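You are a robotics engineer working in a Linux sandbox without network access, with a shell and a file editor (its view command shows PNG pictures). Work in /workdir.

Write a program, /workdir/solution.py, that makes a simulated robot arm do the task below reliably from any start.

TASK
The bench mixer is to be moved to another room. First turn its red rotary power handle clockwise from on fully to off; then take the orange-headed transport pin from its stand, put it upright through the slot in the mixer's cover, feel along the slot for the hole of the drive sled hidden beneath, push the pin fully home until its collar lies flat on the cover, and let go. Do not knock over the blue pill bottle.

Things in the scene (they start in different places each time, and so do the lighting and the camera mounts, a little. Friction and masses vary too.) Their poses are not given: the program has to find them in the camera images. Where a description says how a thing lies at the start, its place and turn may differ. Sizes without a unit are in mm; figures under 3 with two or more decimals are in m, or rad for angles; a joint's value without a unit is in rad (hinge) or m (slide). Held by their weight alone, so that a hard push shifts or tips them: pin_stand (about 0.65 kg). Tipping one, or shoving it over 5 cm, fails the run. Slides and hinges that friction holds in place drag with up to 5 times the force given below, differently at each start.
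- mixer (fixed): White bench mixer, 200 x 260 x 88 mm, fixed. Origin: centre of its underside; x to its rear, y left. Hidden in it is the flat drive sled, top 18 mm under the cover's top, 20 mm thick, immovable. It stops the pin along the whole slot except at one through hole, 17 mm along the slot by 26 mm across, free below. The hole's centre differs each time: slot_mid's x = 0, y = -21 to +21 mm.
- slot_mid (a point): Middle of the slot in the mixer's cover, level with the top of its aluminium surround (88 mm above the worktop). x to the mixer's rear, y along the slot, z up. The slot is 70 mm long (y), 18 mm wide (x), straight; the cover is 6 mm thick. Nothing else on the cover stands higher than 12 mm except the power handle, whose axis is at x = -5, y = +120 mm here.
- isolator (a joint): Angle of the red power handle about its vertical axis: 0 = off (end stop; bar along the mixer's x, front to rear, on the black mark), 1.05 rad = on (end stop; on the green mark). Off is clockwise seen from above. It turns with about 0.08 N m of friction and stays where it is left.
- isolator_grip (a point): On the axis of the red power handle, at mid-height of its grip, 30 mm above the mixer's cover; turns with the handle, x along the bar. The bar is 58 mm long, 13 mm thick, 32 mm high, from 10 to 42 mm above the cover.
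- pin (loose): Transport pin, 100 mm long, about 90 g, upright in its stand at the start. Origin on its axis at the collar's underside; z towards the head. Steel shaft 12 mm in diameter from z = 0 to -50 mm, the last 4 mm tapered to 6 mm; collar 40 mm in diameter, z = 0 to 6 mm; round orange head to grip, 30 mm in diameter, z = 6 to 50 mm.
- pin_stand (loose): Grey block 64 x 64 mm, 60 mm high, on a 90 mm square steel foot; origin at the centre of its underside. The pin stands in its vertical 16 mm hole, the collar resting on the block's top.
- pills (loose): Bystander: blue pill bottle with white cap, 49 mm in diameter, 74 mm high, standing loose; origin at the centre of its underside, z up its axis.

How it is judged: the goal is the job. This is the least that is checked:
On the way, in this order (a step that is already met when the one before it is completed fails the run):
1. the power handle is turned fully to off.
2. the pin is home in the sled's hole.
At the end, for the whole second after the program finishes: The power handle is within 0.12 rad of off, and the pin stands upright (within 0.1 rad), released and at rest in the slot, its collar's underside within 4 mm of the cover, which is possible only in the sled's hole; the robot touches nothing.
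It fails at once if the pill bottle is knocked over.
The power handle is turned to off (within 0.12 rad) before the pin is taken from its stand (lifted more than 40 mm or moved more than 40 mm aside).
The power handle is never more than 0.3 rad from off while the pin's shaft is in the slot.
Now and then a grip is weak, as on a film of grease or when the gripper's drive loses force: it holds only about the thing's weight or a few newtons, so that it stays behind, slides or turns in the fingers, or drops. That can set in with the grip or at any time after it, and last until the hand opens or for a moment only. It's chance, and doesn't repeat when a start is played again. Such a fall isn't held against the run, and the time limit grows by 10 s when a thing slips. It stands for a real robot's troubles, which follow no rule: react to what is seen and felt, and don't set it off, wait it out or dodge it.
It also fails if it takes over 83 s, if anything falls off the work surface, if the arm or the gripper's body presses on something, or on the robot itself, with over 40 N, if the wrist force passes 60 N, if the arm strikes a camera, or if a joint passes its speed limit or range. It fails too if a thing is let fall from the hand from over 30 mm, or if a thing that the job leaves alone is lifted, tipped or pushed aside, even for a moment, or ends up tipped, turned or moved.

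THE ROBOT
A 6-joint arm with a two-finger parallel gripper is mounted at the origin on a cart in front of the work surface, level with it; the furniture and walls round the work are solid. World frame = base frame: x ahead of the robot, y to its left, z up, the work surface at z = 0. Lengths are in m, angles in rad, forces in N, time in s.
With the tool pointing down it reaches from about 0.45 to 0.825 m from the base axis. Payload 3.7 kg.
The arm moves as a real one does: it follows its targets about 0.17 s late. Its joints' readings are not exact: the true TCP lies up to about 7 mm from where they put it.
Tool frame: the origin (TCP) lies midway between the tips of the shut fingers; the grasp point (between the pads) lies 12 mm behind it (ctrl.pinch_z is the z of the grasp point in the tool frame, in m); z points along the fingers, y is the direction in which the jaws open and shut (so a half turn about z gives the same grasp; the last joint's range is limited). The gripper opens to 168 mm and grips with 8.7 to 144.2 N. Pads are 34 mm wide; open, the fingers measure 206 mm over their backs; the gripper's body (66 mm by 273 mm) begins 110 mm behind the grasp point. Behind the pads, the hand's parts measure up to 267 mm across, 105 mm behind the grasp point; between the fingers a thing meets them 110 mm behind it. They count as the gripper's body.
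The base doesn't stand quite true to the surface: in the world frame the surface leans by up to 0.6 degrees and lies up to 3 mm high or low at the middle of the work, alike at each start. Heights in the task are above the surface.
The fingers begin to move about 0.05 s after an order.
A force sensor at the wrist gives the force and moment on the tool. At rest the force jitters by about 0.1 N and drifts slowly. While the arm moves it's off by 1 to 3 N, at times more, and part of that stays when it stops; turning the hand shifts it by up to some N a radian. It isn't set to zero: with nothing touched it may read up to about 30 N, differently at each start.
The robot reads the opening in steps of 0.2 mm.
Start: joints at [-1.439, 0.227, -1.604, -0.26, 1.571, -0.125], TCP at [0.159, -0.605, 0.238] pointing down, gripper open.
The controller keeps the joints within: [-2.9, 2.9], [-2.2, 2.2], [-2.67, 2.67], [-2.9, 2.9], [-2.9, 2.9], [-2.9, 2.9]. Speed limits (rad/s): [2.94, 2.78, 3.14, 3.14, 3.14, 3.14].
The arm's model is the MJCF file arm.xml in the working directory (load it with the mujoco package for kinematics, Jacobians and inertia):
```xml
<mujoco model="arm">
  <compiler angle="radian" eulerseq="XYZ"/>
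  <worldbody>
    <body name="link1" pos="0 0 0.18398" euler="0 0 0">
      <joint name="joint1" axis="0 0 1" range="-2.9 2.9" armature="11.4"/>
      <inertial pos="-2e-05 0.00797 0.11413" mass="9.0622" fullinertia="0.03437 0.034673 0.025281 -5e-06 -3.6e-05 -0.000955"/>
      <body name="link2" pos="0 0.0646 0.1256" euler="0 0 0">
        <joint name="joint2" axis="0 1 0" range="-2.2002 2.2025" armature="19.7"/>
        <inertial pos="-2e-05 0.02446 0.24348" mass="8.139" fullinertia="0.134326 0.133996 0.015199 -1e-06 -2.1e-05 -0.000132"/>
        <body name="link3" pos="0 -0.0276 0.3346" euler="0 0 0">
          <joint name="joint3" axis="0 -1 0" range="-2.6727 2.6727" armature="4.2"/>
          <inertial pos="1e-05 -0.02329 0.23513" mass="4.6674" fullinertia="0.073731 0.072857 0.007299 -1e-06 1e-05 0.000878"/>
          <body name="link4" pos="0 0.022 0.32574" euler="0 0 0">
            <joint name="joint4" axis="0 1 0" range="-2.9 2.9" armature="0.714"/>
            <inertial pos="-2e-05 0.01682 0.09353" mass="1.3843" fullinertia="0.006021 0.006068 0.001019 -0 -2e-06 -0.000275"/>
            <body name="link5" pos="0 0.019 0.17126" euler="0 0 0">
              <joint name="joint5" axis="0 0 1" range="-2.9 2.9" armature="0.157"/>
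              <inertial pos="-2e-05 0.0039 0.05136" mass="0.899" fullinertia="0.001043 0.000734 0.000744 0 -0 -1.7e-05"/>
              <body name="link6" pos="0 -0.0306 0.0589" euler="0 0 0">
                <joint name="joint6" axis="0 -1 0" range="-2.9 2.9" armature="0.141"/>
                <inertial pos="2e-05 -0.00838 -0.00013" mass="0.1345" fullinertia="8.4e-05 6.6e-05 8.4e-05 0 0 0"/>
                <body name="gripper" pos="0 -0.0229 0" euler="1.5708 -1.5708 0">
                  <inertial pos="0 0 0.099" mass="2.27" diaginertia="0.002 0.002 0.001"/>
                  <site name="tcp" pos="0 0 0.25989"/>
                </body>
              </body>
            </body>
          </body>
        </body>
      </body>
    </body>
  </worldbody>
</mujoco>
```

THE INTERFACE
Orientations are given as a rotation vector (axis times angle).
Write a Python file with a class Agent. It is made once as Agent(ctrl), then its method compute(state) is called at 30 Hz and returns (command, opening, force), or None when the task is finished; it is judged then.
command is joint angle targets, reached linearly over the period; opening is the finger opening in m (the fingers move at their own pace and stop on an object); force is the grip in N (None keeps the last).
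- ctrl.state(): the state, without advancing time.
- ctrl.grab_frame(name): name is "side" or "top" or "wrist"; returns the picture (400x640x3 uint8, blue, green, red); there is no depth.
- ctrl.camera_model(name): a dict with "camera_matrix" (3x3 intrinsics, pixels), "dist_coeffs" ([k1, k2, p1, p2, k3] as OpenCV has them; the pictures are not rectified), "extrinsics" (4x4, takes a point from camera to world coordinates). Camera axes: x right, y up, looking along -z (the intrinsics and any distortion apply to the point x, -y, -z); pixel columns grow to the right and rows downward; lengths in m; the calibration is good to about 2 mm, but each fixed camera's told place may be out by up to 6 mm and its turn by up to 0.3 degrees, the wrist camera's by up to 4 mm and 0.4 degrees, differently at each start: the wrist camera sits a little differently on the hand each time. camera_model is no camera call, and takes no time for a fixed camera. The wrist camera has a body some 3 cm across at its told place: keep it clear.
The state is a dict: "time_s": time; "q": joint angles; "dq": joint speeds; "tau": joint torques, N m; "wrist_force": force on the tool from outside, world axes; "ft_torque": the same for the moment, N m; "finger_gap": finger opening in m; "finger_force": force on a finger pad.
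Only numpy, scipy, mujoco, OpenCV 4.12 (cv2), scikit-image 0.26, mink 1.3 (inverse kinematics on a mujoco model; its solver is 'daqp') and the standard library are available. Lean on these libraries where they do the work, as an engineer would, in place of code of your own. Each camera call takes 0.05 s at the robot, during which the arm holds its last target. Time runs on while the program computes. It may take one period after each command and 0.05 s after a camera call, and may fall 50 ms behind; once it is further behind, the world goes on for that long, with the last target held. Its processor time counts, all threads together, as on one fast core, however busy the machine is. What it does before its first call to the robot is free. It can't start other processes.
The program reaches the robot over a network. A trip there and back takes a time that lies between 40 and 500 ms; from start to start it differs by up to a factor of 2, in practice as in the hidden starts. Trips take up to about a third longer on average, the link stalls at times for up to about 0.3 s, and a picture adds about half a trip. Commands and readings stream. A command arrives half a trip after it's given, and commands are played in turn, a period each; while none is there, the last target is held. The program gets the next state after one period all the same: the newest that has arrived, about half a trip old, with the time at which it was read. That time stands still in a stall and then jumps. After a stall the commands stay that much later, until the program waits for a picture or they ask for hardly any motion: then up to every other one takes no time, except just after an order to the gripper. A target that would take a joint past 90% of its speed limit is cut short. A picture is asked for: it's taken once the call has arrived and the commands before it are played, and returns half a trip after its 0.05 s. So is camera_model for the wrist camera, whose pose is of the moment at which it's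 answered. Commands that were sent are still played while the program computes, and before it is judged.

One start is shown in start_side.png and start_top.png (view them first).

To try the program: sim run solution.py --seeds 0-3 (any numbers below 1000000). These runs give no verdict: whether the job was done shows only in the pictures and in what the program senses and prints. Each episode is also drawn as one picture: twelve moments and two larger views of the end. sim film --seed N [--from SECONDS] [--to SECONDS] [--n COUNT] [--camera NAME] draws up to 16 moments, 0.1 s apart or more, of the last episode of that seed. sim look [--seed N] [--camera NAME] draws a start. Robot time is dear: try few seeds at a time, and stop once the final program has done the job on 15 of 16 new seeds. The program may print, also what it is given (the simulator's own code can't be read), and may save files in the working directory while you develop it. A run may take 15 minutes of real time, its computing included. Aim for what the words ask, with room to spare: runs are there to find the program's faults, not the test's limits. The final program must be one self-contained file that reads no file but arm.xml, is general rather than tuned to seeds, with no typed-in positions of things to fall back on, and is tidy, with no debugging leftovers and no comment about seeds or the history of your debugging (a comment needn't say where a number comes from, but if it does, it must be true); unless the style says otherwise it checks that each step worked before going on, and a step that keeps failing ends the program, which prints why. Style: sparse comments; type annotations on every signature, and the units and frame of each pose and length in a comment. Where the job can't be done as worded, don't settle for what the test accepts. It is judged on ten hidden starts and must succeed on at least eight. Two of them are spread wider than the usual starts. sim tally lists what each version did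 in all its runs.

View /workdir/start_side.png

View /workdir/start_top.png

```bash
cd /workdir; ls -la; cat arm.xml | head -5; sim --help; sim run --help; sim look --help; sim film --help; nproc; python -V
```

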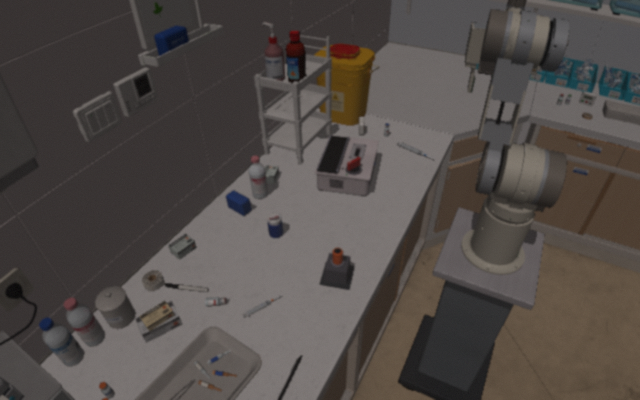

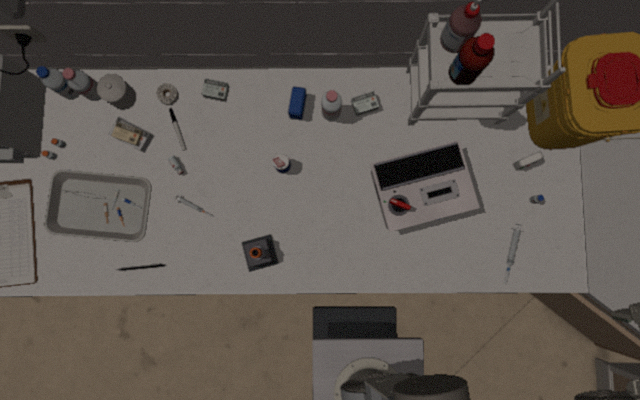

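```text
total 760
drwxr-xr-x  3 agent agent   4096 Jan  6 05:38 .
drwxr-xr-x 23 root  root    4096 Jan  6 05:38 ..
-rw-r--r--  1 agent agent   2089 Jan  1  1970 arm.xml
drwxr-xr-x  2 agent agent   4096 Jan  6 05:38 pics
-rw-r--r--  1 agent agent 333182 Jan  1  1970 start_side.png
-rw-r--r--  1 agent agent 422941 Jan  1  1970 start_top.png
<mujoco model="arm">
  <compiler angle="radian" eulerseq="XYZ"/>
  <worldbody>
    <body name="link1" pos="0 0 0.18398" euler="0 0 0">
      <joint name="joint1" axis="0 0 1" range="-2.9 2.9" armature="11.4"/>
usage: sim [-h] {run,look,film,tally} ...

positional arguments:
  {run,look,film,tally}

options:
  -h, --help            show this help message and exit
usage: sim run [-h] [--seeds SEEDS] [--film] program

positional arguments:
  program

options:
  -h, --help     show this help message and exit
  --seeds SEEDS
  --film
usage: sim look [-h] [--seed SEED] [--camera CAMERA]

options:
  -h, --help       show this help message and exit
  --seed SEED
  --camera CAMERA
usage: sim film [-h] [--seed SEED] [--from START] [--to STOP] [--n N]
                [--camera CAMERA]

options:
  -h, --help       show this help message and exit
  --seed SEED
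  --from START
  --to STOP
  --n N
  --camera CAMERA
4
Python 3.13.15
```

```bash
cd /workdir; for s in 1 2 3; do sim look --seed $s; done; sim look --seed 1 --camera wrist; ls -la pics; sim tally
```

```text
picture: /workdir/pics/look_1.png
picture: /workdir/pics/look_2.png
picture: /workdir/pics/look_3.png
picture: /workdir/pics/look_4.png
total 1364
drwxr-xr-x 2 agent agent   4096 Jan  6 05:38 .
drwxr-xr-x 3 agent agent   4096 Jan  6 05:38 ..
-rw-r--r-- 1 agent agent 347632 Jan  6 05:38 look_1.png
-rw-r--r-- 1 agent agent 353393 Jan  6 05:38 look_2.png
-rw-r--r-- 1 agent agent 352159 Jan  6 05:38 look_3.png
-rw-r--r-- 1 agent agent 328619 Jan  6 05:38 look_4.png
no runs yet
```

View /workdir/pics/look_1.png

View /workdir/pics/look_2.png

View /workdir/pics/look_4.png

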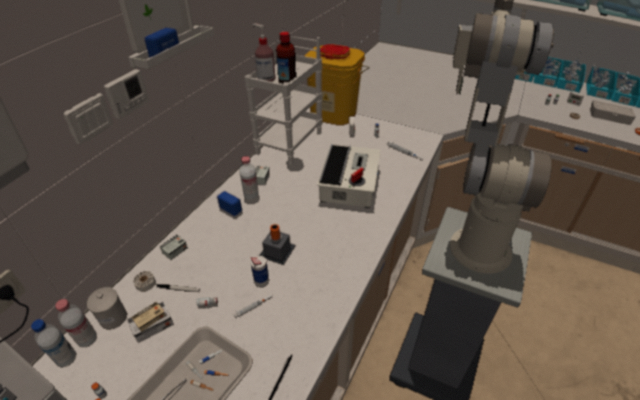

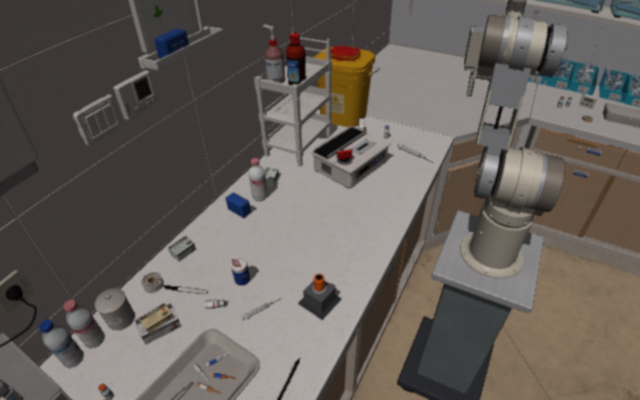

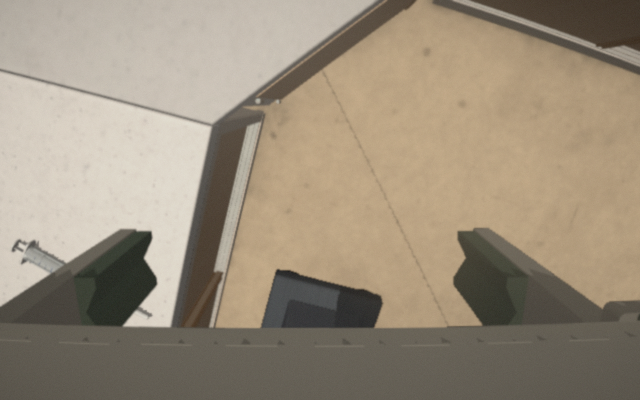

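```bash
cd /workdir; mkdir -p dev; cat > dev/p0.py <<'E'
import numpy as np, cv2, mujoco, pickle, time
np.set_printoptions(precision=4,suppress=True,linewidth=150)
class Agent:
    def __init__(s,ctrl):
        s.c=ctrl
        print([a for a in dir(ctrl) if not a.startswith('_')], ctrl.pinch_z)
        st=ctrl.state(); print(st)
        m=mujoco.MjModel.from_xml_path('arm.xml'); d=mujoco.MjData(m); d.qpos[:]=st['q']; mujoco.mj_kinematics(m,d)
        T=np.eye(4);T[:3,:3]=d.site_xmat[0].reshape(3,3);T[:3,3]=d.site_xpos[0];print(T)
        out={}
        for n in ['side','top','wrist']:
            cm=ctrl.camera_model(n); print(n,cm, ctrl.state()['time_s'])
            out[n]=(cm,ctrl.grab_frame(n)); print(ctrl.state()['time_s'])
        print(np.linalg.inv(T)@np.array(cm['extrinsics']))
        pickle.dump(out,open('dev/p0.pkl','wb'))
        s.n=0
    def compute(s,st):
        s.n+=1; print(st['time_s'],st['wrist_force'],st['ft_torque'],st['finger_gap'],st['finger_force'])
        if s.n>5: return None
        return st['q'],0.168,None
E
sim run dev/p0.py --seeds 0; for s in 1 2 3 4 5 6 7 8 9 10 11 12; do sim look --seed $s --camera top; done
```

```text
seed 0: ran (1.94 s)
  peaks (forces smoothed over 0.04 s; joint_speed as a share of its limit): {'wrist_N': 0.02, 'joint_speed': 0.0}
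  printed:
    ['Unreachable', 'camera_model', 'grab_frame', 'pinch_z', 'state'] -0.0115
    {'time_s': 0.0, 'q': array([-1.4391,  0.2266, -1.6042, -0.2595,  1.5708, -0.1251]), 'dq': array([ 0.0007, -0.0004, -0.0014, -0.0008, -0.0012, -0.    ]), 'tau': array([  0.1761, -49.8926,  37.0901,  -8.8247,   0.0184,   0.0054]), 'wrist_force': array([  8.5744,  16.5751, -27.7694]), 'ft_torque': array([ 0.575 , -0.0213,  0.1657]), 'finger_force': 0.0, 'finger_gap': 0.168103}
    [[ 0.254  -0.9672 -0.0001  0.1587]
     [-0.9672 -0.254   0.0005 -0.6043]
     [-0.0005 -0.0001 -1.      0.2383]
     [ 0.      0.      0.      1.    ]]
    side {'camera_matrix': array([[408.0107,   0.    , 321.1788],
           [  0.    , 408.0107, 201.0385],
           [  0.    ,   0.    ,   1.    ]]), 'dist_coeffs': array([-0.0994,  0.    ,  0.    ,  0.    ,  0.    ]), 'extrinsics': array([[-0.8854,  0.2947, -0.3594,  0.0475],
           [-0.4647, -0.5743,  0.674 ,  1.0062],
           [-0.0078,  0.7638,  0.6454,  0.9543],
           [ 0.    ,  0.    ,  0.    ,  1.    ]])} 0.0
    0.1
    top {'camera_matrix': array([[511.9082,   0.    , 322.0585],
           [  0.    , 511.9082, 202.431 ],
           [  0.    ,   0.    ,   1.    ]]), 'dist_coeffs': array([0.0358, 0.    , 0.    , 0.    , 0.    ]), 'extrinsics': array([[ 0.0027,  0.9953, -0.0965,  0.4106],
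           [-1.    ,  0.003 ,  0.0028,  0.1429],
           [ 0.003 ,  0.0965,  0.9953,  1.4896],
           [ 0.    ,  0.    ,  0.    ,  1.    ]])} 0.1
    0.2333
    wrist {'camera_matrix': array([[422.2876,   0.    , 316.2643],
           [  0.    , 422.2876, 205.5346],
           [  0.    ,   0.    ,   1.    ]]), 'dist_coeffs': array([-0.0813,  0.    ,  0.    ,  0.    ,  0.    ]), 'extrinsics': array([[-0.9671,  0.2465,  0.0627,  0.1765],
           [-0.2544, -0.9372, -0.2385, -0.6853],
           [ 0.    , -0.2466,  0.9691,  0.4578],
           [ 0.    ,  0.    ,  0.    ,  1.    ]])} 0.2833
    0.4167
    [[ 0.0004  0.9692  0.2461  0.0827]
     [ 1.     -0.0004 -0.0002  0.0033]
     [-0.0001  0.2461 -0.9692 -0.2195]
     [ 0.      0.      0.      1.    ]]
    0.4167 [  8.39    16.5537 -27.829 ] [ 0.5682 -0.0255  0.1644] 0.168103 0.0
    0.45 [  8.7113  16.4831 -27.6326] [ 0.5678 -0.0161  0.1615] 0.168103 0.0
    0.4833 [  8.6279  16.3012 -27.9955] [ 0.5781 -0.033   0.1698] 0.168103 0.0
    0.5167 [  8.7855  16.3897 -27.8008] [ 0.5751 -0.0208  0.1676] 0.168103 0.0
    0.55 [  8.5158  16.3318 -27.851 ] [ 0.5783 -0.0163  0.168 ] 0.168103 0.0
    0.5833 [  8.5278  16.6346 -27.9327] [ 0.5693 -0.0217  0.1599] 0.16791 0.0
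seed 0 drawn, picture: /workdir/pics/film_1_0.png
1 run
picture: /workdir/pics/look_5.png
picture: /workdir/pics/look_6.png
picture: /workdir/pics/look_7.png
picture: /workdir/pics/look_8.png
picture: /workdir/pics/look_9.png
picture: /workdir/pics/look_10.png
picture: /workdir/pics/look_11.png
picture: /workdir/pics/look_12.png
picture: /workdir/pics/look_13.png
picture: /workdir/pics/look_14.png
picture: /workdir/pics/look_15.png
picture: /workdir/pics/look_16.png
```

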